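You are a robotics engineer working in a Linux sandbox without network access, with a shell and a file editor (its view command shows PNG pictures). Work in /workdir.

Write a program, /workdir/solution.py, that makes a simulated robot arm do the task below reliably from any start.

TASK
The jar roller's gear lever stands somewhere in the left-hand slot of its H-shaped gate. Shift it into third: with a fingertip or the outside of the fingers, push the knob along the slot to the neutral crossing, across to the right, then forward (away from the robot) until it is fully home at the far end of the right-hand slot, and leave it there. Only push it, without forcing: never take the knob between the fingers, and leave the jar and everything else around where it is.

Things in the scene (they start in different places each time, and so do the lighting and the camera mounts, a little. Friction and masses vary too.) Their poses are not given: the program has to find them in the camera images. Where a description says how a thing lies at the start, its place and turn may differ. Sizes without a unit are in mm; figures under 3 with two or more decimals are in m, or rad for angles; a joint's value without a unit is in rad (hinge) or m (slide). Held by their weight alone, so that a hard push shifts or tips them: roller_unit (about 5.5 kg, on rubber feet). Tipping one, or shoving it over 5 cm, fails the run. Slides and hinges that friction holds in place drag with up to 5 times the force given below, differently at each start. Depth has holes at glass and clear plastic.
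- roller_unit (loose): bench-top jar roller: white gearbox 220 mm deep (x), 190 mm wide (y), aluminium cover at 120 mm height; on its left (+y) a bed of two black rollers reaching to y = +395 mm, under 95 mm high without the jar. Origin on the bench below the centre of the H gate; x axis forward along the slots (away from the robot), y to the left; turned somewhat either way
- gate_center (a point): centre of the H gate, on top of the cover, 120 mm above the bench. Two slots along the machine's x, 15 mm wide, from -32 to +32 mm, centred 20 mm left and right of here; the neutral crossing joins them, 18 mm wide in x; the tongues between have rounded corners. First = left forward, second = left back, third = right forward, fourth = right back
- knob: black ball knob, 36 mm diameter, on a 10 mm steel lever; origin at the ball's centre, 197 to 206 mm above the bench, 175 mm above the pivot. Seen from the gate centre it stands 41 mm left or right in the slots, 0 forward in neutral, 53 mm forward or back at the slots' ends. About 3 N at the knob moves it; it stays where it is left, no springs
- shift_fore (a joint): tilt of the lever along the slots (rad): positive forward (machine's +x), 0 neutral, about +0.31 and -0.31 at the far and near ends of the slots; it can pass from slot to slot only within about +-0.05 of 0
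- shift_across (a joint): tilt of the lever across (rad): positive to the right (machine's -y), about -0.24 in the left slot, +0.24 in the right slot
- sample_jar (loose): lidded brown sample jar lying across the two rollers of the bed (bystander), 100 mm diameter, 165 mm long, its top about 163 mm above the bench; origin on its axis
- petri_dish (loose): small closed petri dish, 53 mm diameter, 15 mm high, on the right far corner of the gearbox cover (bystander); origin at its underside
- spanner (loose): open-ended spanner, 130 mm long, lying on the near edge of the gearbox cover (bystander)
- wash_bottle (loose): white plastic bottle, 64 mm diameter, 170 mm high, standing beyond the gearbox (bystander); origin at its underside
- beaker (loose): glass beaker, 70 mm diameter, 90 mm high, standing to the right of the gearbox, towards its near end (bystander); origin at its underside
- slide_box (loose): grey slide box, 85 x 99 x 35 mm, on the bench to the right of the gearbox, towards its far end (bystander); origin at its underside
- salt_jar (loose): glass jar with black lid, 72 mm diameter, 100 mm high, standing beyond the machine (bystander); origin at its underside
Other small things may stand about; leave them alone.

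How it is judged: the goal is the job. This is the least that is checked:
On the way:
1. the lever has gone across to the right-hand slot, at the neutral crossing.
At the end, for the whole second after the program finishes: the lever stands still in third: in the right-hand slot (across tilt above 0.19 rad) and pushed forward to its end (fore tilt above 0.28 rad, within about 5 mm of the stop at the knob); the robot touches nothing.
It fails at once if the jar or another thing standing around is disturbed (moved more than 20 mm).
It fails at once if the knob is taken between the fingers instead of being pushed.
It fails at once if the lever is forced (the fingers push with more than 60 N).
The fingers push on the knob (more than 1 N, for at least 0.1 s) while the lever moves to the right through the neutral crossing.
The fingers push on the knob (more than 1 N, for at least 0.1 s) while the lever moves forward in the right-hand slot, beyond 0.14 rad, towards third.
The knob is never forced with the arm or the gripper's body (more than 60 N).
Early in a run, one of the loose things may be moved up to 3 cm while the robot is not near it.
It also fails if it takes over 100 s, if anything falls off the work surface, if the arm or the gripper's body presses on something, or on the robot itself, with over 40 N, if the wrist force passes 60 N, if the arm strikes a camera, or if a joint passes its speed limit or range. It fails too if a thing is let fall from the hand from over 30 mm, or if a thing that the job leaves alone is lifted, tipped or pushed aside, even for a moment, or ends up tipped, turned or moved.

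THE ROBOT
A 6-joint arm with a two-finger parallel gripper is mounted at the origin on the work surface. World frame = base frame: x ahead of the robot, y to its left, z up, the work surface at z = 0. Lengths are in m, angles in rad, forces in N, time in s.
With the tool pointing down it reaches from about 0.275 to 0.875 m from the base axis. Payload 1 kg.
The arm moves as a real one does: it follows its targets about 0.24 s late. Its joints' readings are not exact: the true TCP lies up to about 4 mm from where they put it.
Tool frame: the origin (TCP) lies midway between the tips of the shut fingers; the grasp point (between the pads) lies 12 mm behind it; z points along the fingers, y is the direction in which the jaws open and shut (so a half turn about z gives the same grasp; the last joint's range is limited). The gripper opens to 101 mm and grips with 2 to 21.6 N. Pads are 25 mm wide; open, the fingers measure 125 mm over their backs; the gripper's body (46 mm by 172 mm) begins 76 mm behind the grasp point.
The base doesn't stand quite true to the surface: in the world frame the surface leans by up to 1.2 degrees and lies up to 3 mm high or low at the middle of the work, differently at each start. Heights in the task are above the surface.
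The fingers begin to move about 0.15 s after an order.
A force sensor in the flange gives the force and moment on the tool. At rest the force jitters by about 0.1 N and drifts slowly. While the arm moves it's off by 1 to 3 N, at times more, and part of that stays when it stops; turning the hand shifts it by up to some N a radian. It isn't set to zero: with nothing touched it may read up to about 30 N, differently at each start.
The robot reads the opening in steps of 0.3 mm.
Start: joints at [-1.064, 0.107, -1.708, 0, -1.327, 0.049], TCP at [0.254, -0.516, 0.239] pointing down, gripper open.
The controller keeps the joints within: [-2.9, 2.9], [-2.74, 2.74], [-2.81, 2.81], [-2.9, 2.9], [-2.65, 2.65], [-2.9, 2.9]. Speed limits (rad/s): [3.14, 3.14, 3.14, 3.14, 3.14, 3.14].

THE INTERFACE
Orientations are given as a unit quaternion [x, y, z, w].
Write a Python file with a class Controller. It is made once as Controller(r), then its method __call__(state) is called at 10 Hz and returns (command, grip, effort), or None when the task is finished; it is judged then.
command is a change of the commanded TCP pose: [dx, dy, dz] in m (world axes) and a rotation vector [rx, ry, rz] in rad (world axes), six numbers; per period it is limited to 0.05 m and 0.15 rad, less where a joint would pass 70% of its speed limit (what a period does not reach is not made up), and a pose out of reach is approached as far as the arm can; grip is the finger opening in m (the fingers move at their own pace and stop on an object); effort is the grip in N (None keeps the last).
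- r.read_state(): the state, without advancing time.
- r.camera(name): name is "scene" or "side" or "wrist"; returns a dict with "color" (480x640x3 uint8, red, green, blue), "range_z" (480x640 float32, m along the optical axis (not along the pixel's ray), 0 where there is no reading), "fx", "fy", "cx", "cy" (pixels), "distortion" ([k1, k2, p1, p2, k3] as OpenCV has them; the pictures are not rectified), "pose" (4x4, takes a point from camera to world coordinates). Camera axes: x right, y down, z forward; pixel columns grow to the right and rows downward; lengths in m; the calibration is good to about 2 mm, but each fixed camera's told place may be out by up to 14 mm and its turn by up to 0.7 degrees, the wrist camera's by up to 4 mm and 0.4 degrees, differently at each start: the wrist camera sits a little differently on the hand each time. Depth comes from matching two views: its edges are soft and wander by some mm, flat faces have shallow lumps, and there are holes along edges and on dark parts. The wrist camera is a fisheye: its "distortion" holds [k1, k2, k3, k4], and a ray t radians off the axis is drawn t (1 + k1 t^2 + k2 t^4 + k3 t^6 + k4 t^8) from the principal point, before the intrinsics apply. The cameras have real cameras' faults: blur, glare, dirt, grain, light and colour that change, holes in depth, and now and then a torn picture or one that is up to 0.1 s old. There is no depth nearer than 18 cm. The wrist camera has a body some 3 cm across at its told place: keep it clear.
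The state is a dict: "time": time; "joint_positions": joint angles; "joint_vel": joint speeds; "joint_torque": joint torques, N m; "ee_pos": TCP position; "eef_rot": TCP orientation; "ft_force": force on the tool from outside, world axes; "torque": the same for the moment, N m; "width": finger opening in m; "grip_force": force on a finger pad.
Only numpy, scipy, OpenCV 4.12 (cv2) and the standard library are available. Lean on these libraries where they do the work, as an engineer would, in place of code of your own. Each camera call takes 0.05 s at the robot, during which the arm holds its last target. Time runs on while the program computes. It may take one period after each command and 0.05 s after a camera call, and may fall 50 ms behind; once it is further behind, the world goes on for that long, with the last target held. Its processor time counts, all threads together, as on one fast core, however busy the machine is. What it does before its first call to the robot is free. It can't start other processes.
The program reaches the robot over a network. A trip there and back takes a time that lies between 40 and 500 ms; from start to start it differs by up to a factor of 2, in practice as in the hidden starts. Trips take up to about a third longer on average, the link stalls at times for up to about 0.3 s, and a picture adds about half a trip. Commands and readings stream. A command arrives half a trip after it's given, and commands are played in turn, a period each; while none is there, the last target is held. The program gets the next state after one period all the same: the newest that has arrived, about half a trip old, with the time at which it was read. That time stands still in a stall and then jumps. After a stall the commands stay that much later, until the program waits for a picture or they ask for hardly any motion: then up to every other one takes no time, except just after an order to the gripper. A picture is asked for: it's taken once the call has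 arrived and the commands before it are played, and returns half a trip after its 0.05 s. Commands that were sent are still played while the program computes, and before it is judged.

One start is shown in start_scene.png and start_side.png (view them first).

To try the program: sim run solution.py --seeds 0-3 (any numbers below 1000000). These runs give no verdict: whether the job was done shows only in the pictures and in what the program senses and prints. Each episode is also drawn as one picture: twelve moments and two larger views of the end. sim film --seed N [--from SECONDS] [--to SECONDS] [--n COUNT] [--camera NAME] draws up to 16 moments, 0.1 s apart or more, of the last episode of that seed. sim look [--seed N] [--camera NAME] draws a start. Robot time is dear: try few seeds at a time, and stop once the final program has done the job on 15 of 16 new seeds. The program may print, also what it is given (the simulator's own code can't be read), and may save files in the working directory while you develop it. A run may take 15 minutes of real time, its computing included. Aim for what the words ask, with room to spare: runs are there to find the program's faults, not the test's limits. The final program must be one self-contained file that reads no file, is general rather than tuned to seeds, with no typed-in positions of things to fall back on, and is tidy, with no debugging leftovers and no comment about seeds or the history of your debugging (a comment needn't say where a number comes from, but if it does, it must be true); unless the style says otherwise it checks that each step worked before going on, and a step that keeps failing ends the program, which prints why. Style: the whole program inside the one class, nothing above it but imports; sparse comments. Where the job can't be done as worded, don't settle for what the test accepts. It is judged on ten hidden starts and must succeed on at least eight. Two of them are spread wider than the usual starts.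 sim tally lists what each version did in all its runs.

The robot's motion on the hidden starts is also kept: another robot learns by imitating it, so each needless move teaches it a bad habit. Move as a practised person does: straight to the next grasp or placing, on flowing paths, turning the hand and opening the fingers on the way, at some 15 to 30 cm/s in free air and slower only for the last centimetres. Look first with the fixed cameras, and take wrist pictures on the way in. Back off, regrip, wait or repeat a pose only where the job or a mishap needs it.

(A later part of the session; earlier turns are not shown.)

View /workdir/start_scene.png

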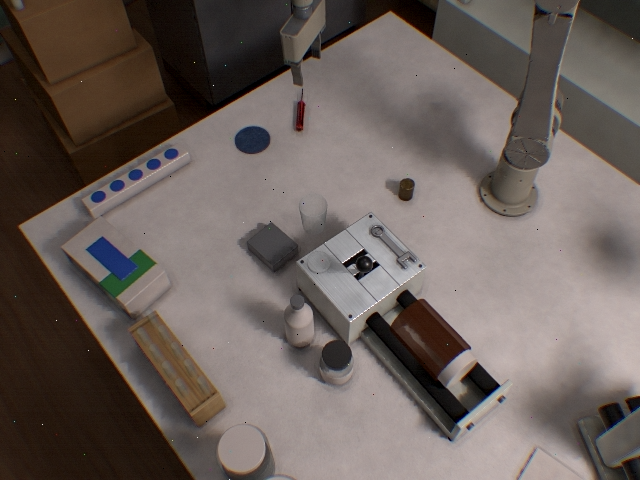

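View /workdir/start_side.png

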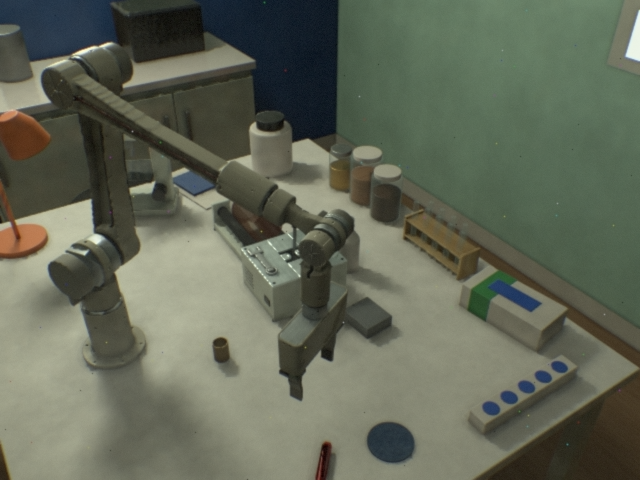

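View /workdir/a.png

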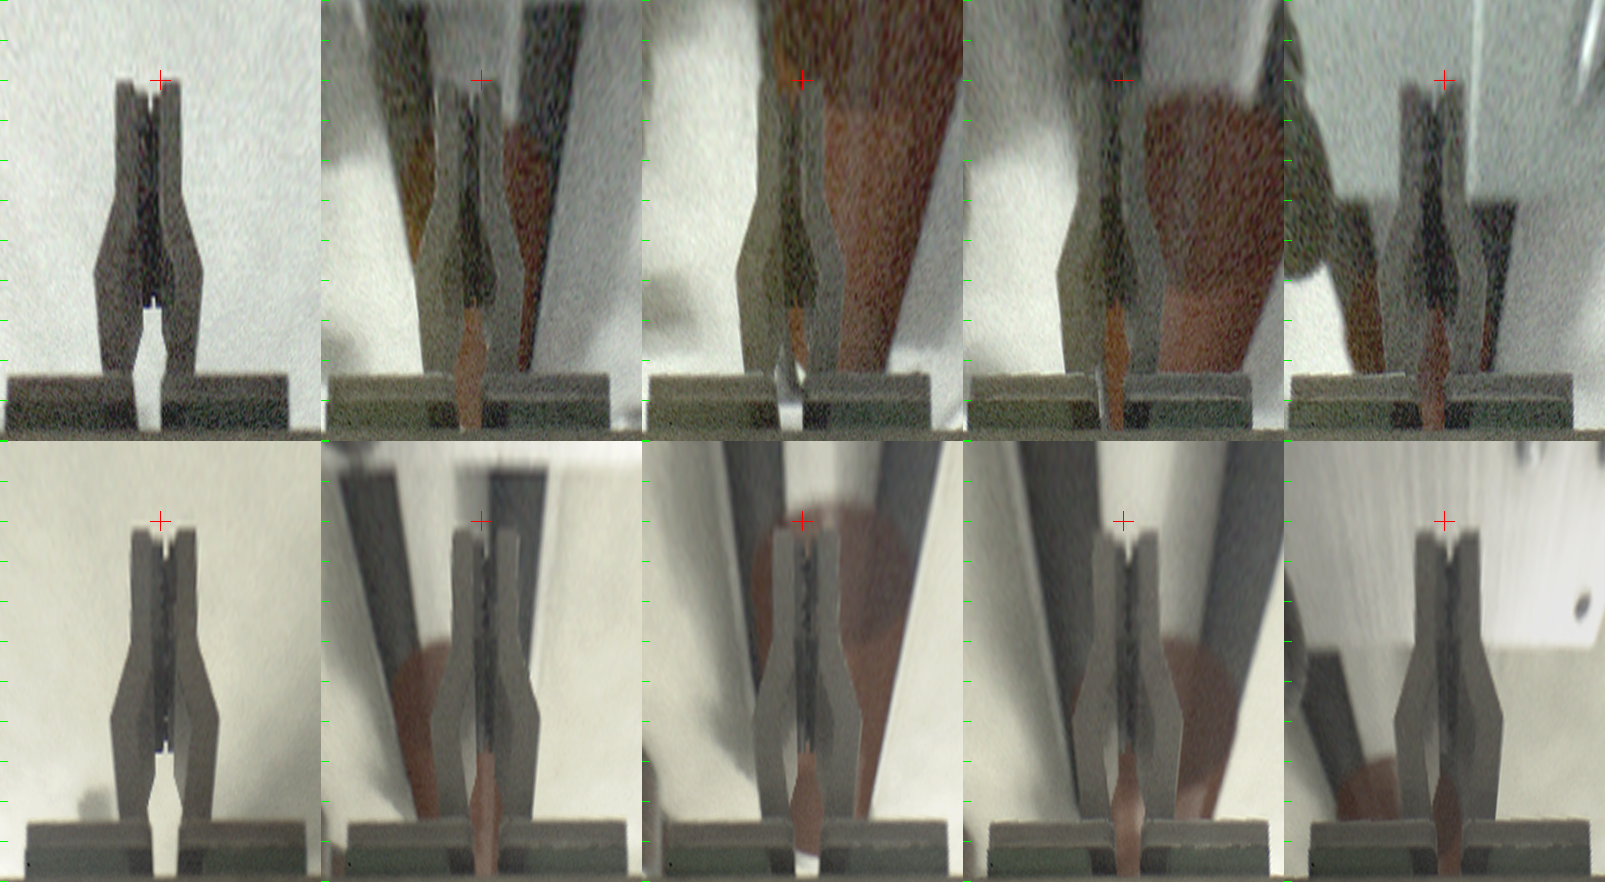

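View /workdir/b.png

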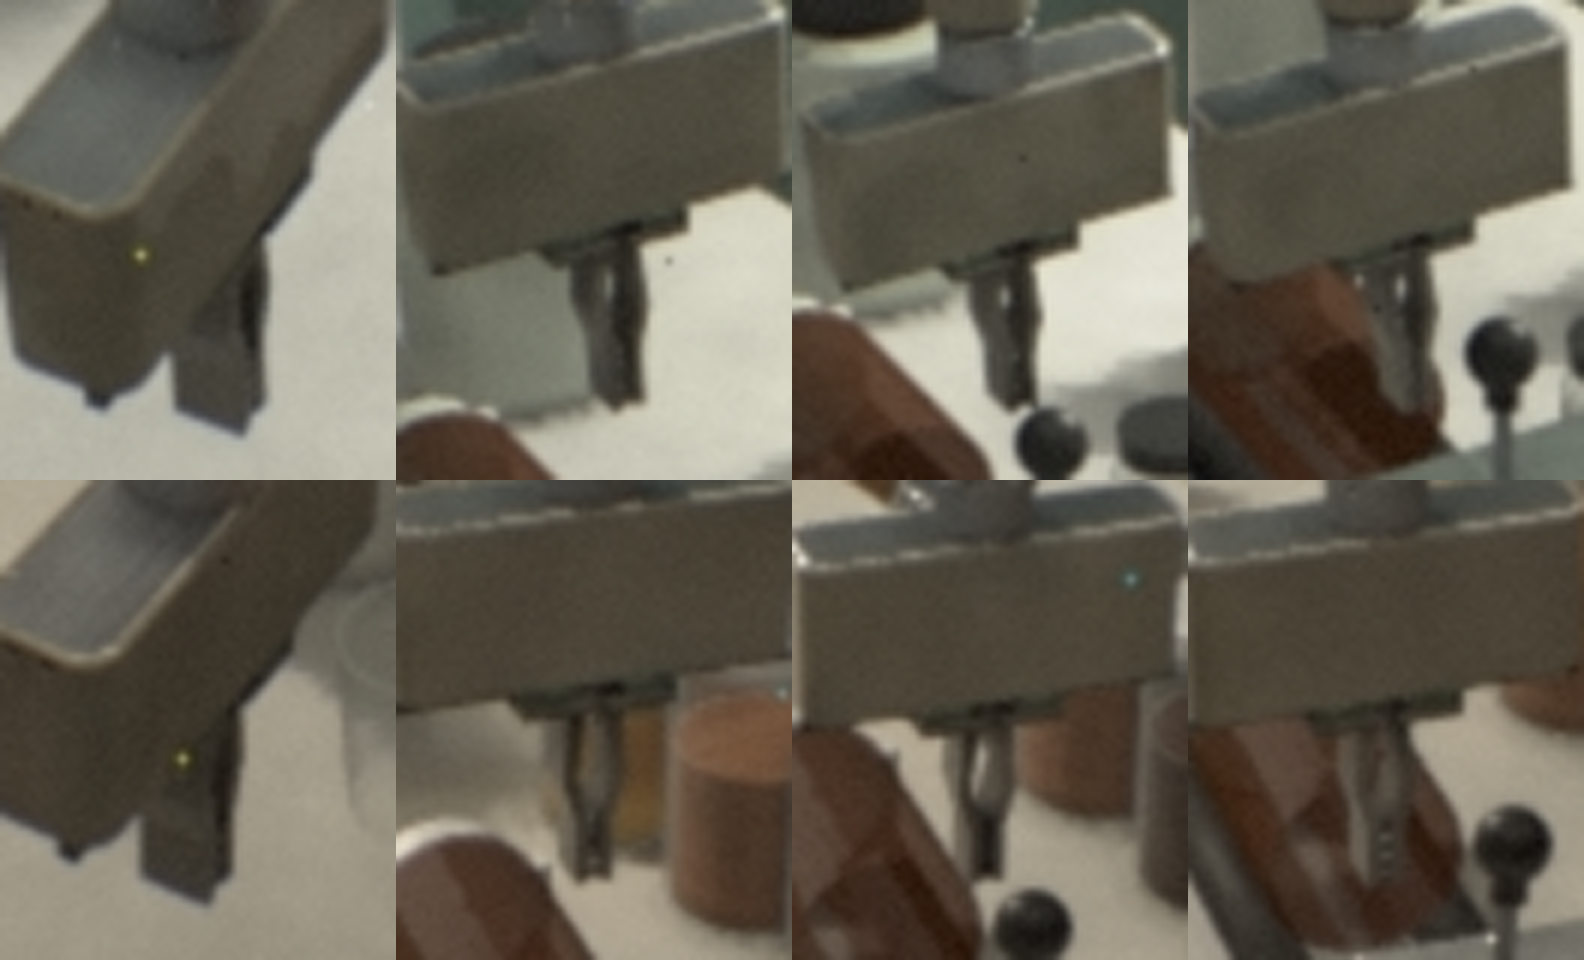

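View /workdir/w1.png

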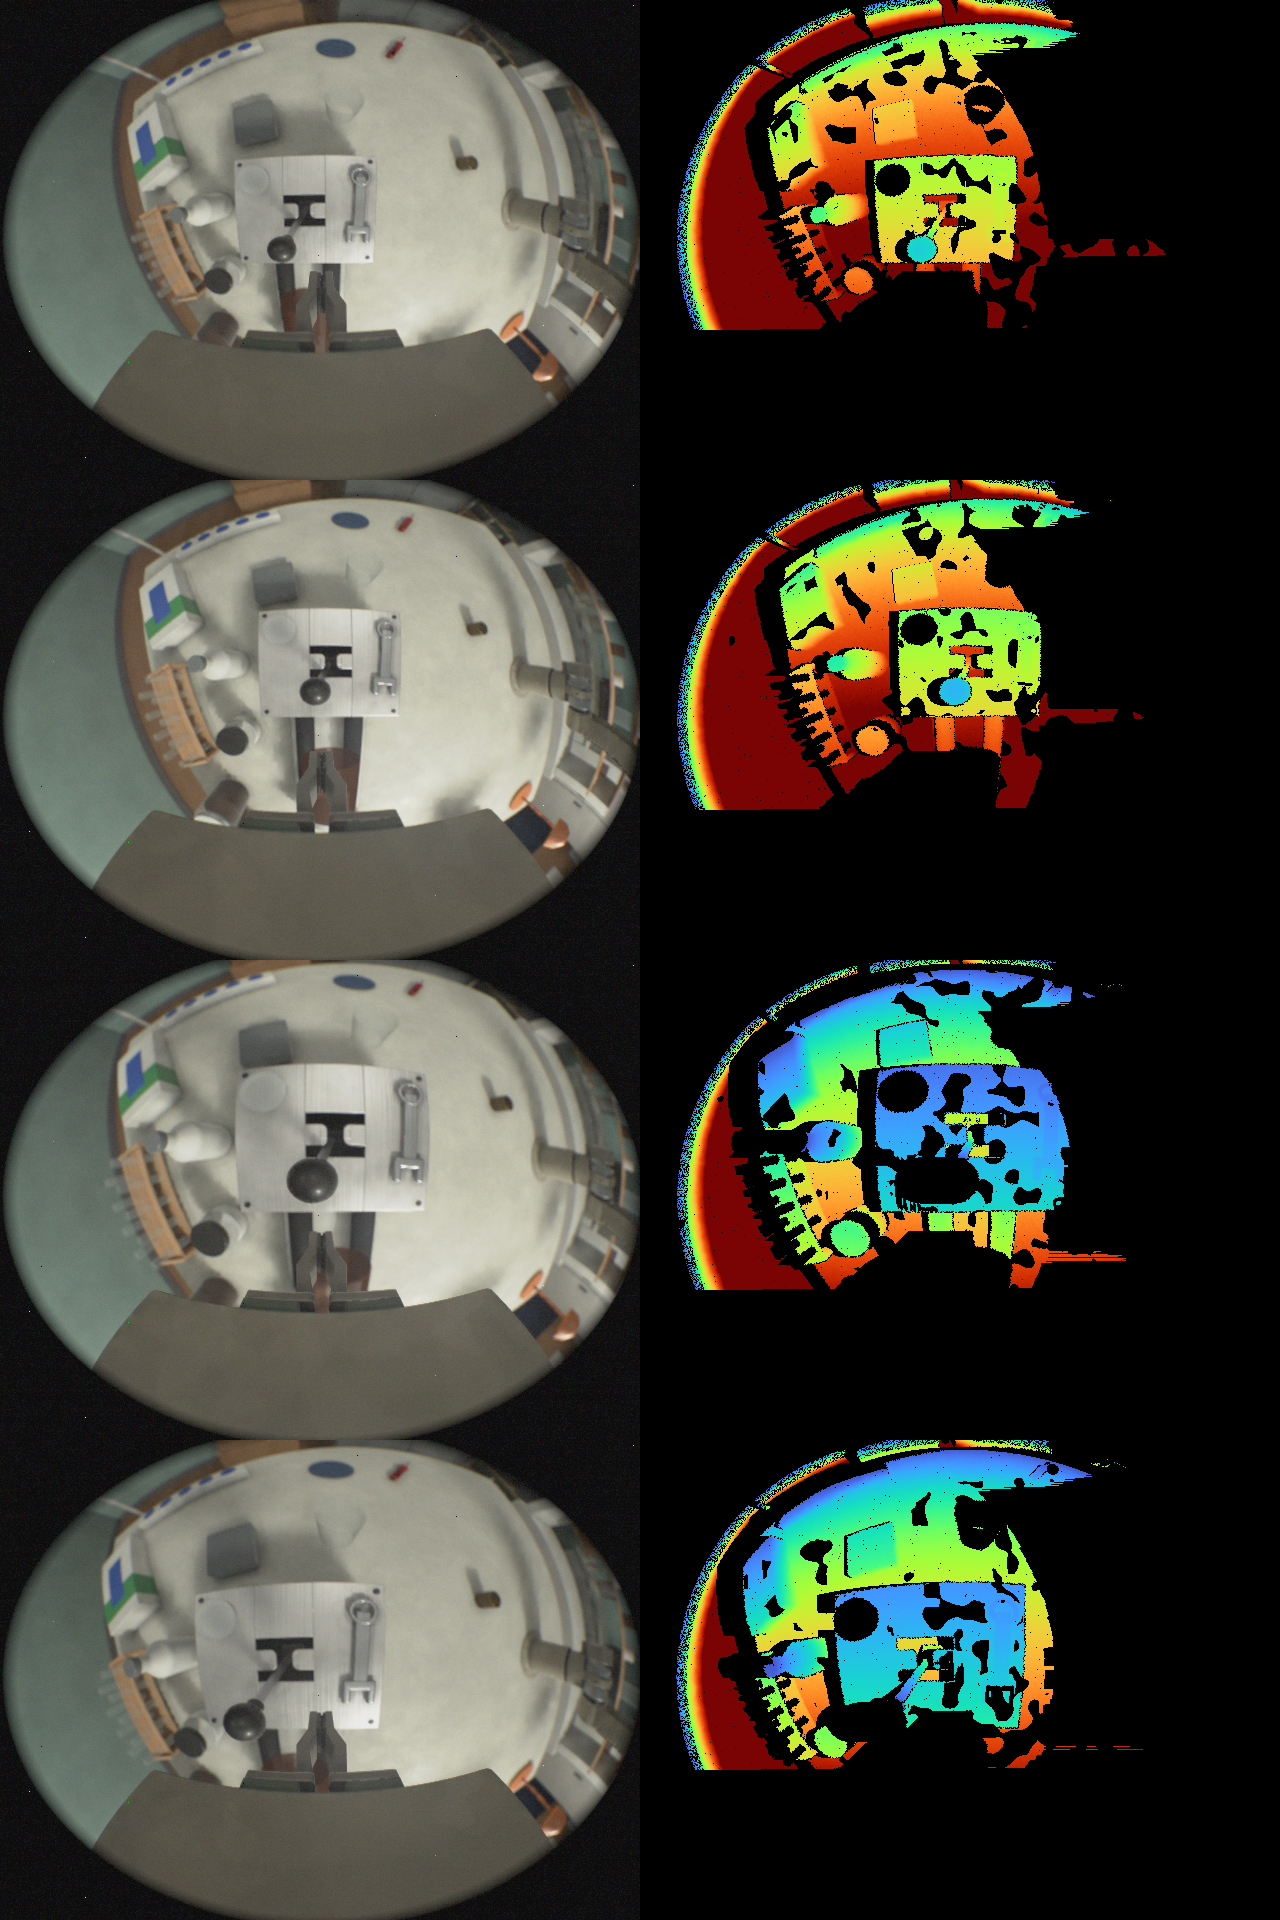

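```bash
cd /workdir; cat > solution.py <<'E'
import cv2
import numpy as np
from scipy import ndimage, optimize
from scipy.spatial.transform import Rotation


class Controller:
    """Shifts the lever into third by pushing the knob with the back of a shut finger.

    The gate frame lies at the centre of the H on the cover, x forward, y left.
    Knob places are (x, y) of the ball's centre in that frame.
    """

    DT = 0.1
    START_TCP = (0.254, -0.516, 0.239)
    COVER_SIZE = (0.220, 0.190)
    COVER_HEIGHT = 0.120
    LEVER = 0.175
    PIVOT_DEPTH = 0.085
    BALL = 0.018
    SLOT_Y = 0.041
    SLOT_END = 0.053
    FINGER = 0.008

    class Failure(Exception):
        pass

    def __init__(self, r):
        self.r = r
        self.steps = self.run()
        self.outline = self.gate_outline()

    def __call__(self, state):
        self.state = state
        try:
            return next(self.steps, None)
        except self.Failure as why:
            print("Stopped:", why)
            return None

    # Cameras

    @staticmethod
    def intrinsics(cam):
        return np.array([[cam["fx"], 0, cam["cx"]], [0, cam["fy"], cam["cy"]], [0, 0, 1.0]])

    def cloud(self, cam, stride):
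        depth = cam["range_z"][::stride, ::stride]
        v, u = np.nonzero(depth > 0)
        if len(u) == 0:
            return np.zeros((0, 3))
        pixels = stride * np.c_[u, v].astype(float)[:, None]
        lens = cv2.fisheye if len(cam["distortion"]) == 4 else cv2
        rays = lens.undistortPoints(pixels, self.intrinsics(cam), np.asarray(cam["distortion"]))[:, 0]
        points = np.c_[rays, np.ones(len(u))] * depth[v, u, None]
        return points @ cam["pose"][:3, :3].T + cam["pose"][:3, 3]

    def sample(self, cam, image, points):
        """Values of a wrist image at world points."""
        local = (points.reshape(-1, 3) - cam["pose"][:3, 3]) @ cam["pose"][:3, :3]
        pixels = cv2.fisheye.projectPoints(local[:, None], np.zeros(3), np.zeros(3), self.intrinsics(cam),
                                           np.asarray(cam["distortion"]))[0][:, 0]
        values = ndimage.map_coordinates(image, pixels.T[::-1], order=1, mode="nearest")
        return values.reshape(points.shape[:-1])

    # Geometry of the machine

    @staticmethod
    def frame(origin, yaw, up=(0, 0, 1.0)):
        ey = np.cross(up, [np.cos(yaw), np.sin(yaw), 0])
        ey /= np.linalg.norm(ey)
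        pose = np.eye(4)
        pose[:3] = np.c_[np.cross(ey, up), ey, up, origin]
        return pose

    @staticmethod
    def heading(gate):
        return np.arctan2(gate[1, 0], gate[0, 0])

    @staticmethod
    def to_world(gate, points):
        return np.asarray(points) @ gate[:3, :3].T + gate[:3, 3]

    def ball_centre(self, knob):
        knob = np.asarray(knob, float)
        z = np.sqrt(self.LEVER ** 2 - (knob ** 2).sum(-1, keepdims=True)) - self.PIVOT_DEPTH
        return np.concatenate([knob, z], -1)

    @staticmethod
    def gate_outline():
        """Points on the straight edges of the H, and their normals out of the opening."""
        edges = [((0.002, 0.0275), (0.030, 0.0275), (0, 1)), ((0.032, 0.0145), (0.032, 0.0255), (1, 0)),
                 ((0.016, 0.0125), (0.030, 0.0125), (0, -1)), ((0.009, 0.001), (0.009, 0.006), (1, 0))]
        points, normals = [], []
        for a, b, normal in edges:
            line = np.linspace(a, b, int(np.linalg.norm(np.subtract(a, b)) / 0.002) + 2)
            for mirror in ((1, 1), (1, -1), (-1, 1), (-1, -1)):
                points.append(line * mirror)
                normals.append(np.tile(np.multiply(normal, mirror), (len(line), 1)))
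        return np.vstack(points), np.vstack(normals)

    # Perception

    def find_machine(self, cam):
        """Rough gate frame and knob place from the depth of a fixed camera."""
        points = self.cloud(cam, 1)
        reach = np.hypot(points[:, 0], points[:, 1])
        points = points[(reach > 0.15) & (reach < 1.0) & (abs(points[:, 2] - 0.15) < 0.13)]
        cell, best = 0.005, None
        cells = ((points[:, :2] + 1.0) / cell).astype(int)
        for height in self.COVER_HEIGHT + np.arange(-0.03, 0.031, 0.005):
            level = abs(points[:, 2] - height) < 0.007
            plan = np.zeros((401, 401), np.uint8)
            plan[tuple(cells[level].T)] = 1
            plan = cv2.morphologyEx(plan, cv2.MORPH_CLOSE, np.ones((2, 2), np.uint8), anchor=(0, 0))
            plan = cv2.morphologyEx(plan, cv2.MORPH_OPEN, np.ones((5, 5), np.uint8))
            count, labels, stats, _ = cv2.connectedComponentsWithStats(plan)
            for i in np.flatnonzero(stats[1:, cv2.CC_STAT_AREA] * cell ** 2 > 0.015) + 1:
                top = points[level][labels[tuple(cells[level].T)] == i]
                centre, size, angle = cv2.minAreaRect(top[:, :2].astype(np.float32))
                fits = np.abs(np.sort(size)[::-1] - self.COVER_SIZE).max() < 0.03
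                if fits and (best is None or len(top) > best[0]):
                    yaw = (np.radians(angle) + np.pi / 4) % (np.pi / 2) - np.pi / 4
                    best = len(top), self.frame([*centre, np.median(top[:, 2])], yaw)
        if best is None:
            return None
        gate = best[1]
        local = (points - gate[:3, 3]) @ gate[:3, :3]
        ball = local[(abs(local[:, :2]).max(1) < 0.085) & (abs(local[:, 2] - 0.092) < 0.025)]
        if len(ball) < 15:
            return None
        sight = (gate[:3, 3] - cam["pose"][:3, 3]) @ gate[:3, :3]
        knob = np.median(ball, 0) + 0.7 * self.BALL * sight / np.linalg.norm(sight)
        gate[2, 3] = self.COVER_HEIGHT
        return gate, np.array([np.clip(knob[0], -self.SLOT_END, self.SLOT_END), self.SLOT_Y])

    def find_cover(self, cam, gate):
        """The gate frame laid onto the cover's plane as the wrist camera measures it."""
        points = self.cloud(cam, 3) - gate[:3, 3]
        points = points[(np.hypot(points[:, 0], points[:, 1]) < 0.11) & (abs(points[:, 2]) < 0.025)]
        if len(points) < 150:
            return None
        terms = np.c_[points[:, :2], np.ones(len(points))]
        plane = np.array([0, 0, np.median(points[:, 2])])
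        for band in (0.008, 0.004, 0.002):
            near = abs(terms @ plane - points[:, 2]) < band
            plane = np.linalg.lstsq(terms[near], points[near, 2], rcond=None)[0]
        up = np.r_[-plane[:2], 1]
        return self.frame(gate[:3, 3] + [0, 0, plane[2]], self.heading(gate), up / np.linalg.norm(up))

    @staticmethod
    def polish(score, start, step):
        simplex = np.vstack([start, start + np.diag(step)])
        fit = optimize.minimize(lambda p: -score(p), start, method="Nelder-Mead",
                                options={"initial_simplex": simplex, "xatol": 2e-4, "fatol": 1e-3})
        return fit.x, -fit.fun

    def find_gate(self, cam, image, cover, span):
        """Fits the dark H in a view of the cover from straight above."""
        pixel, half = 0.001, int((span + 0.05) / 0.001)
        grid = np.moveaxis(np.mgrid[-half:half + 1, -half:half + 1, 0:1][..., 0], 0, -1) * pixel
        view = self.sample(cam, image, self.to_world(cover, grid))
        points, normals = self.outline

        def turned(yaw, offset):
            c, s = np.cos(yaw), np.sin(yaw)
            return (points + offset * normals) @ np.array([[c, s], [-s, c]]) / pixel

        def contrast(pose):
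            outer, inner = (ndimage.map_coordinates(view, (turned(pose[2], d) + pose[:2] / pixel + half).T, order=1)
                            for d in (0.0012, -0.0012))
            return np.tanh(outer - inner).mean()

        starts = []
        for yaw in np.arange(-4, 4.1, 1) * span:
            kernel = np.zeros((101, 101), np.float32)
            for sign in (1, -1):
                np.add.at(kernel, tuple(np.rint(turned(yaw, sign * 0.003) + 50).astype(int).T), sign)
            match = cv2.matchTemplate(view, kernel, cv2.TM_CCORR)
            place = np.array(np.unravel_index(match.argmax(), match.shape)) + 50 - half
            starts.append(np.r_[place * pixel, yaw])
        pose, score = self.polish(contrast, max(starts, key=contrast), [0.001, 0.001, 0.02])
        return cover @ self.frame([*pose[:2], 0], pose[2]), score

    def find_knob(self, cam, image, gate):
        """Fits the ball's dark outline over all the places that the lever can take."""
        turn = np.linspace(0, 2 * np.pi, 40, endpoint=False)[:, None]

        def contrast(knob, band=0.001):
            centre = self.to_world(gate, self.ball_centre(knob))[..., None, :]
            sight = centre - cam["pose"][:3, 3]
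            distance = np.linalg.norm(sight, axis=-1, keepdims=True)
            side = np.cross(sight, cam["pose"][:3, 0])
            side /= np.linalg.norm(side, axis=-1, keepdims=True)
            ring = np.cos(turn) * side + np.sin(turn) * np.cross(sight / distance, side)
            radius = self.BALL / np.sqrt(1 - (self.BALL / distance) ** 2)
            outer, inner = (self.sample(cam, image, centre + (radius + d) * ring) for d in (band, -band))
            return np.tanh(3 * (outer - inner)).mean(-1)

        places = np.mgrid[-0.057:0.058:0.003, -0.048:0.049:0.003].reshape(2, -1).T
        places = places[(abs(places[:, 0]) < 0.016) | (abs(places[:, 1]) > 0.031)]
        return self.polish(contrast, places[contrast(places, 0.0025).argmax()], [0.0015, 0.0015])

    def measure(self, cam, gate, span):
        """Gate frame and knob place from one wrist picture, or None if they are not clearly seen."""
        cover = self.find_cover(cam, gate)
        if cover is None:
            return None
        grey = cv2.cvtColor(cam["color"], cv2.COLOR_RGB2GRAY).astype(np.float32)
        grey = cv2.GaussianBlur(grey, (0, 0), 0.8)
        image = np.log(grey + 0.5 * grey.mean() + 1)
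        gate, gate_score = self.find_gate(cam, image, cover, span)
        knob, knob_score = self.find_knob(cam, image, gate)
        self.scores = gate_score, knob_score
        return gate, knob

    def run(self):
        yield
E
cat > t1.py <<'E'
import pickle,glob,time,numpy as np,cv2
from solution import Controller
np.set_printoptions(precision=1,suppress=True,linewidth=200)
C=Controller(None)
def draw(c,g,k):
    K=C.intrinsics(c)
    def pr(W): return cv2.fisheye.projectPoints(((W-c['pose'][:3,3])@c['pose'][:3,:3])[:,None],np.zeros(3),np.zeros(3),K,c['distortion'])[0][:,0]
    im=c['color'][120:330,215:425,::-1];im=np.clip(im*(230/np.percentile(im,98)),0,255).astype('u1')
    im=cv2.resize(im,None,fx=2,fy=2,interpolation=cv2.INTER_CUBIC)
    if g is None: return im
    p=C.outline[0];W=C.to_world(g,np.c_[p,p[:,0]*0])
    b=C.to_world(g,C.ball_centre(k));s=b-c['pose'][:3,3];s/=np.linalg.norm(s);a=np.cross(s,[1,0,0]);a/=np.linalg.norm(a);t=np.linspace(0,6.28,30)[:,None]
    W=np.vstack([W,b+.0182*(np.cos(t)*a+np.sin(t)*np.cross(s,a))])
    for u,v in (pr(W)-[215,120]+.5)*2-.5:
        if 0<=u<419 and 0<=v<419: im[int(round(v)),int(round(u))]=(0,255,0)
    return im
if __name__=='__main__':
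  for f in sorted(glob.glob('d/p*.pkl')):
    t=time.time();g,k=C.find_machine(pickle.load(open(f,'rb'))['scene']);print(g[:3,3]*1e3,np.degrees(C.heading(g)),k*1e3,time.time()-t)
  rows=[]
  for f in sorted(glob.glob('d/e*.pkl')):
    log,pics=pickle.load(open(f,'rb'));g0,k=C.find_machine(pics[0][1]);o=[];print(g0[:3,3]*1e3,k*1e3)
    for n,c,st in pics[3:]:
        if n=='wrist':
            t=time.time();g,k=C.measure(c,g0,.055);print(g[:3,3]*1e3,g[:2,2]*57.3,'%.2f'%np.degrees(C.heading(g)),k*1e3,np.array(C.scores)*100,time.time()-t)
            o.append(draw(c,g,k))
    rows.append(np.hstack(o))
  cv2.imwrite('a.png',np.vstack(rows))
E
python t1.py
```

View /workdir/a.png

```text
[ 577.  -146.6  120. ] -15.900405883789052 [24.8 41. ] 0.09533953666687012
[548.2  35.8 120. ] -5.5137176513671955 [29.6 41. ] 0.07609748840332031
[569.  -53.6 120. ] -5.5899658203125036 [40.9 41. ] 0.06586790084838867
[561.8  -2.4 120. ] -9.238296508789073 [35.2 41. ] 0.06787586212158203
[548.2  35.8 120. ] [29.6 41. ]
[548.4  35.1 122.1] [ 0.8 -0.2] -5.52 [26.6 39.8] [29.5 48.6] 0.03839302062988281
[548.3  34.8 121.9] [ 0.8 -0.1] -5.52 [26.5 40.6] [28.7 55.2] 0.030686616897583008
[547.9  34.6 122.1] [ 0.7 -0.2] -5.52 [26.8 40.6] [34.8 64.5] 0.03052806854248047
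[548.3  34.5 122.2] [ 0.8 -0.1] -5.52 [27.2 41.1] [32.  45.7] 0.037853240966796875
[ 577.  -146.6  120. ] [24.8 41. ]
[ 592.5 -146.9  126.9] [-0.5 -0.6] -16.23 [21.7 40.8] [28.1 52. ] 0.02759075164794922
[ 592.8 -146.6  126.6] [-0.4 -0.7] -16.21 [21.6 41.4] [28.6 53.1] 0.026551008224487305
[ 592.5 -147.1  126.5] [-0.5 -0.7] -16.02 [21.7 41.7] [35.1 64.5] 0.027692317962646484
[ 592.1 -147.3  126.9] [-0.4 -0.7] -15.90 [22.3 41.8] [31.8 43.9] 0.02820897102355957
```

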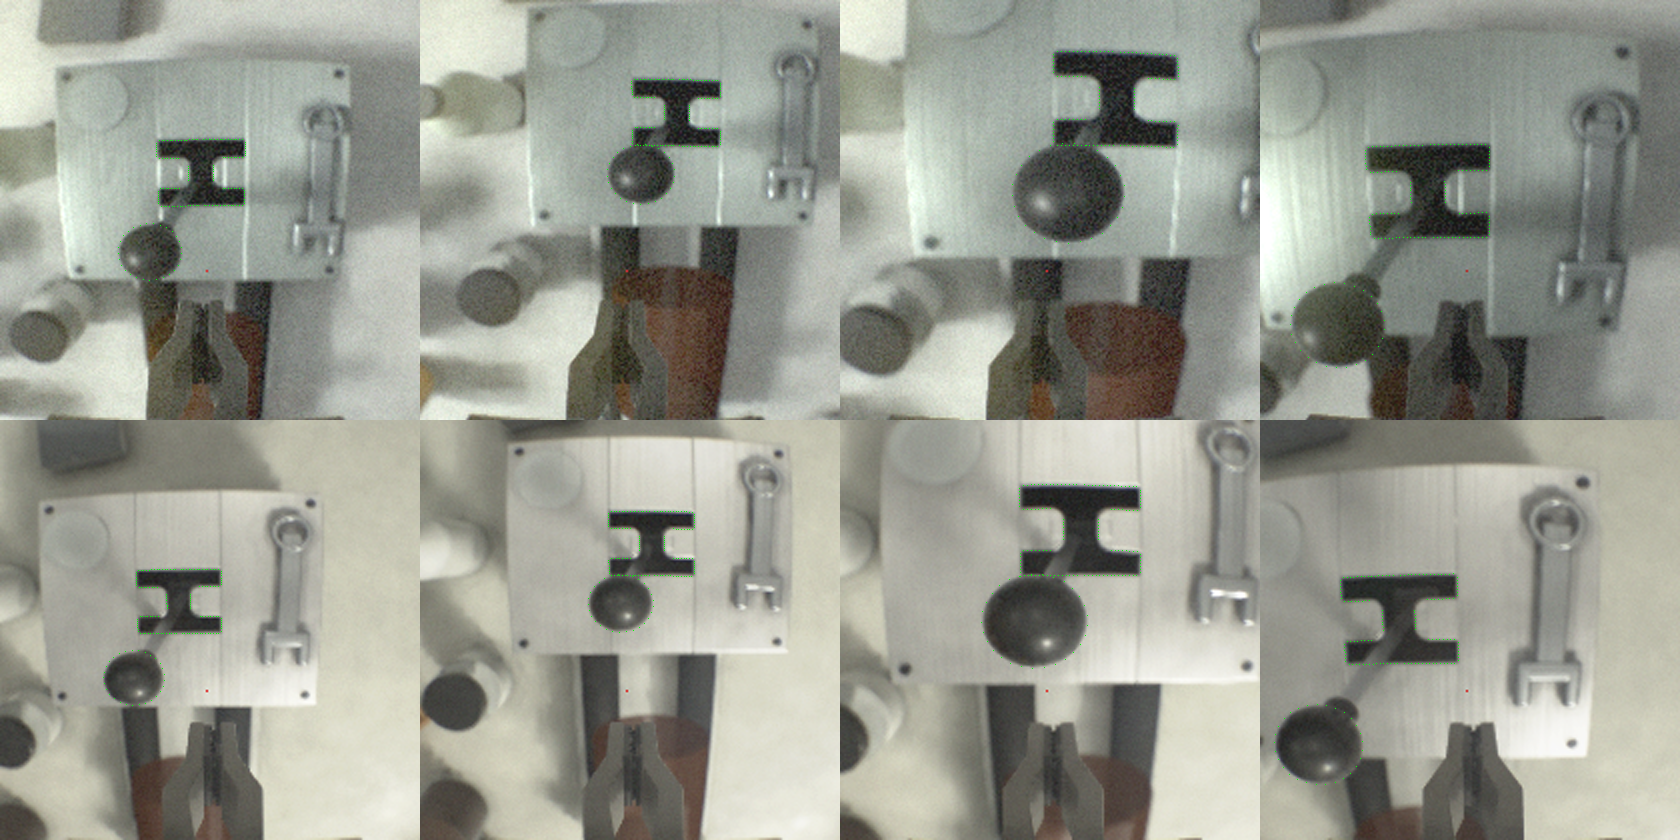

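```bash
cd /workdir; python - <<'E'
s=open('solution.py').read()
s=s.replace("np.ones((2, 2), np.uint8), anchor=(0, 0))","np.ones((3, 3), np.uint8))")
s=s[:s.index("    def run(self):")]+'''    def look(self, span):
        for _ in range(4):
            seen = self.measure(self.r.camera("wrist"), self.gate, span)
            if seen is not None:
                self.gate, self.knob = seen
                return
            yield from self.hold(1)
        raise self.Failure("the wrist camera does not show the gate and the knob clearly")

    # Motion; a hand pose is (x, y, z, yaw) with the fingers pointing down

    def command(self, pose):
        step = pose - self.pose
        self.pose = np.array(pose)
        return np.r_[step[:3], 0, 0, step[3]], 0.0, 15.0

    def hold(self, periods):
        for _ in range(periods):
            yield self.command(self.pose)

    def timed(self, waypoints, blend):
        """One pose per period through (pose, speed) waypoints, with corners and ends rounded."""
        poses = np.array([self.pose] + [pose for pose, _ in waypoints])
        steps = np.diff(poses, axis=0)
        durations = np.maximum(np.linalg.norm(steps[:, :3], axis=1) / [speed for _, speed in waypoints],
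                               abs(steps[:, 3]) / 1.4)
        times = np.r_[0, np.cumsum(durations + 1e-6)]
        ticks = np.linspace(0, times[-1], int(np.ceil(times[-1] / self.DT)) + 1)
        moves = np.diff([np.interp(ticks, times, column) for column in poses.T])
        window = np.hanning(blend + 2)[1:-1]
        return self.pose + np.cumsum([np.convolve(m, window / window.sum()) for m in moves], axis=1).T

    def follow(self, waypoints, blend):
        for pose in self.timed(waypoints, blend):
            yield self.command(pose)

    def beside(self, knob, offset, yaw):
        """Hand pose with the fingers level with the ball, at a gate-frame offset from it."""
        tip = self.ball_centre(knob) + np.r_[offset, -0.013]
        return np.r_[self.to_world(self.gate, tip), self.heading(self.gate) + yaw]

    def next_stroke(self):
        x, y = self.knob
        if y > 0.015 and abs(x) > 0.005:
            return "neutral", np.array([-np.sign(x), 0]), np.array([0, y]), -np.pi / 2
        if y > -0.035:
            return "across", np.array([0, -1.0]), np.array([0, -self.SLOT_Y]), 0.0
        if x < self.SLOT_END - 0.003:
            return "forward", np.array([1.0, 0]), np.array([self.SLOT_END+.002, y]), np.pi / 2
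        return None

    def approach(self, direction, yaw):
        """Waypoints to just behind the knob: down from above, or round it while the hand turns."""
        touch = self.BALL + self.FINGER
        ready = self.beside(self.knob, -direction * (touch + 0.009), yaw)
        here = (self.pose[:3] - self.gate[:3, 3]) @ self.gate[:3, :3] - self.ball_centre(self.knob)
        if here[2] > self.BALL:
            clear = self.beside(self.knob, -direction * (touch + 0.016), yaw)
            return [(clear + [0, 0, 0.013 + max(0.03, here[2] - 0.02), 0], 0.15), (clear + [0, 0, 0.008, 0], 0.15), (ready, 0.08)]
        start = np.arctan2(here[1], here[0])
        sweep = (np.arctan2(-direction[1], -direction[0]) - start + np.pi) % (2 * np.pi) - np.pi
        if abs(sweep) < 0.4:
            return []
        first_yaw = self.pose[3] - self.heading(self.gate)
        waypoints = []
        for u in np.linspace(0, 1, 13):
            radius = touch + 0.009 + 0.008 * np.sin(np.pi * u) ** 0.5 * (u < 1)
            angle = start + u * sweep
            offset = radius * np.array([np.cos(angle), np.sin(angle)])
            waypoints.append((self.beside(self.knob, offset, first_yaw + u * (yaw - first_yaw)), 0.12))
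        return waypoints

    def push(self, name, direction, goal, yaw):
        offset = -direction * (self.BALL + self.FINGER)
        waypoints = self.approach(direction, yaw)
        for u in np.linspace(0, 1, 13):
            place = self.knob + u * (goal - self.knob)
            speed = np.clip(4 * np.linalg.norm(goal - place), 0.015, 0.06)
            waypoints.append((self.beside(place, offset, yaw), speed))
        yield from self.follow(waypoints, 3)
        yield from self.hold(8)

    def run(self):
        tool = Rotation.from_quat(self.state["eef_rot"]).as_matrix()
        self.pose = np.r_[self.START_TCP, np.arctan2(tool[1, 0], tool[0, 0])]
        self.gate, self.knob = self.find_machine(self.r.camera("scene"))
        _, direction, _, yaw = self.next_stroke()
        hover = self.beside(self.knob, -direction * 0.042, yaw) + [0, 0, 0.07, 0]
        crest = self.pose + 0.7 * (hover - self.pose)
        crest[2] = hover[2] + 0.025
        yield from self.follow([(crest, 0.29), (hover, 0.26)], 7)
        yield from self.hold(1)
        yield from self.look(0.055)
        for i in range(4):
            stroke = self.next_stroke()
            if stroke is None: break
            yield from self.push(*stroke)
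            yield from self.look(0.015)
        away = self.beside(self.knob, [-0.04, 0], np.pi / 2)
        yield from self.follow([(away, 0.08), (away + [0, 0, 0.07, 0], 0.2)], 3)
        yield from self.hold(2)
        yield from self.look(0.015)
'''
open('solution.py','w').write(s)
E
cat > tail.py <<'E'

import pickle,os,time
Base=Controller
class Controller(Base):
    def __init__(s,r):
        class W:
            def camera(_,n):
                c=r.camera(n);s.pics.append([n,c,r.read_state(),len(s.log),None]);return c
            def read_state(_): return r.read_state()
        s.pics=[];s.log=[];s.stroke=None
        Base.__init__(s,W())
    def measure(s,cam,*a):
        s.scores=None
        o=Base.measure(s,cam,*a);s.pics[-1][4]=o
        st=s.pics[-1][2]
        if o is None: print('NONE',s.scores)
        else:
            b=s.to_world(o[0],s.ball_centre(o[1]));t=(b-st['ee_pos'])@Rotation.from_quat(st['eef_rot']).as_matrix()
            print('t%.1f'%st['time'],'gate',(o[0][:3,3]*1e3).round(1),'%.1f'%np.degrees(s.heading(o[0])),'knob',(o[1]*1e3).round(1),'tool',(t*1e3).round(1),np.round(s.scores,2))
        return o
    def push(s,*a):
        s.stroke=a
        return Base.push(s,*a)
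    def __call__(s,st):
        c=Base.__call__(s,st)
        s.log.append((st,s.pose.copy(),s.stroke,getattr(s,'gate',None)))
        if c is None:
            if os.environ.get('X') is None:
                for n in ('wrist','side'): s.r.camera(n)
                o=s.measure(s.pics[-2][1],s.gate,.015) if hasattr(s,'gate') else None
            pickle.dump((s.log,s.pics),open('d/r_%d_%d.pkl'%(time.time(),os.getpid()),'wb'))
            print('file',os.getpid())
        return c
E
cat > go.sh <<'E'
cat solution.py tail.py > dev.py; sim run dev.py --seeds $1
E
cat > tr.py <<'E'
import pickle,glob,sys,numpy as np
np.set_printoptions(precision=1,suppress=True,linewidth=200,sign=' ',floatmode='fixed')
log,pics=pickle.load(open(sorted(glob.glob('d/r_*_%s.pkl'%sys.argv[1]))[-1],'rb'))
g=[l[3] for l in log if l[2] is not None][0];f0=None
for i,(st,p,s,_) in enumerate(log):
    if s is None: continue
    if f0 is None: f0=st['ft_force']
    if len(sys.argv)>2 and s[0] not in sys.argv[2:]: continue
    L=lambda x:(x-g[:3,3])@g[:3,:3]*1e3
    print(i,'%.2f'%st['time'],s[0][:3],L(p[:3]),'%.2f'%p[3],L(st['ee_pos']),(st['ft_force']-f0)@g[:3,:3],'*' if any(q[3]==i for q in pics) else '')
E
sh go.sh 1-2
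```

```text
seed 1: ran (20.2 s, 0.18 s of it while the program computed)
  peaks (forces smoothed over 0.04 s; joint_speed as a share of its limit): {'wrist_N': 10.93, 'joint_speed': 0.48}
  printed:
    t3.9 gate [548.5  34.9 122.1] -5.6 knob [26.2 40. ] tool [ 3.5 42.9 54.6] [0.3  0.56]
    t6.9 gate [548.3  34.6 122.3] -5.6 knob [13.2 38.1] tool [  3.2  18.7 -10.4] [0.36 0.29]
    t9.3 gate [548.2  34.4 122.3] -5.8 knob [  9.7 -16. ] tool [ 55.3  19.4 -16.1] [0.36 0.31]
    t12.7 gate [542.6  36.2 122.3] -5.7 knob [-12.  -25.7] tool [-25.4  14.1  -9. ] [0.32 0.31]
    t15.7 gate [542.5  36.  122.3] -5.7 knob [-11.6 -33.7] tool [ -8.6  23.  -14.3] [0.34 0.4 ]
    t18.0 gate [540.6  30.6 121.9] -5.3 knob [-11.3 -39.5] tool [-10.5  39.6  56.3] [0.26 0.46]
    t18.7 gate [540.7  30.4 121.9] -5.6 knob [-11.  -39.7] tool [-11.7  39.5  58.7] [0.27 0.48]
    file 4008
seed 2: ran (22.78 s, 0.05 s of it while the program computed)
  peaks (forces smoothed over 0.04 s; joint_speed as a share of its limit): {'wrist_N': 13.41, 'joint_speed': 0.48}
  printed:
    t4.2 gate [565.3 -14.2 123.3] -8.3 knob [34.5 38.6] tool [14.8 37.3 52.2] [0.18 0.57]
    t7.6 gate [565.3 -14.7 123.1] -8.8 knob [ 14.2 -15.2] tool [ 54.7  11.8 -15.6] [0.26 0.27]
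    t11.2 gate [561.9 -18.5 122.9] -8.8 knob [-13.4 -25.8] tool [-22.9  19.4 -12.5] [0.25 0.41]
    t14.2 gate [562.3 -18.6 123. ] -8.1 knob [-12.  -36.9] tool [ -8.2  26.3 -12.8] [0.27 0.43]
    t18.8 gate [565.7 -21.5 123. ] -8.7 knob [ 58.7 -43.1] tool [ -9.7  33.1 -11.4] [0.25 0.2 ]
    t20.2 gate [565.5 -21.2 122.9] -8.7 knob [ 50.1 -37. ] tool [ 6.2 30.7 49.5] [0.21 0.36]
    t21.2 gate [565.5 -21.7 123. ] -9.0 knob [ 49.6 -35.4] tool [ 7.  30.4 51.4] [0.22 0.37]
    file 4010
seed 1 drawn, picture: /workdir/pics/film_8_1.png
seed 2 drawn, picture: /workdir/pics/film_8_2.png
2 run
```

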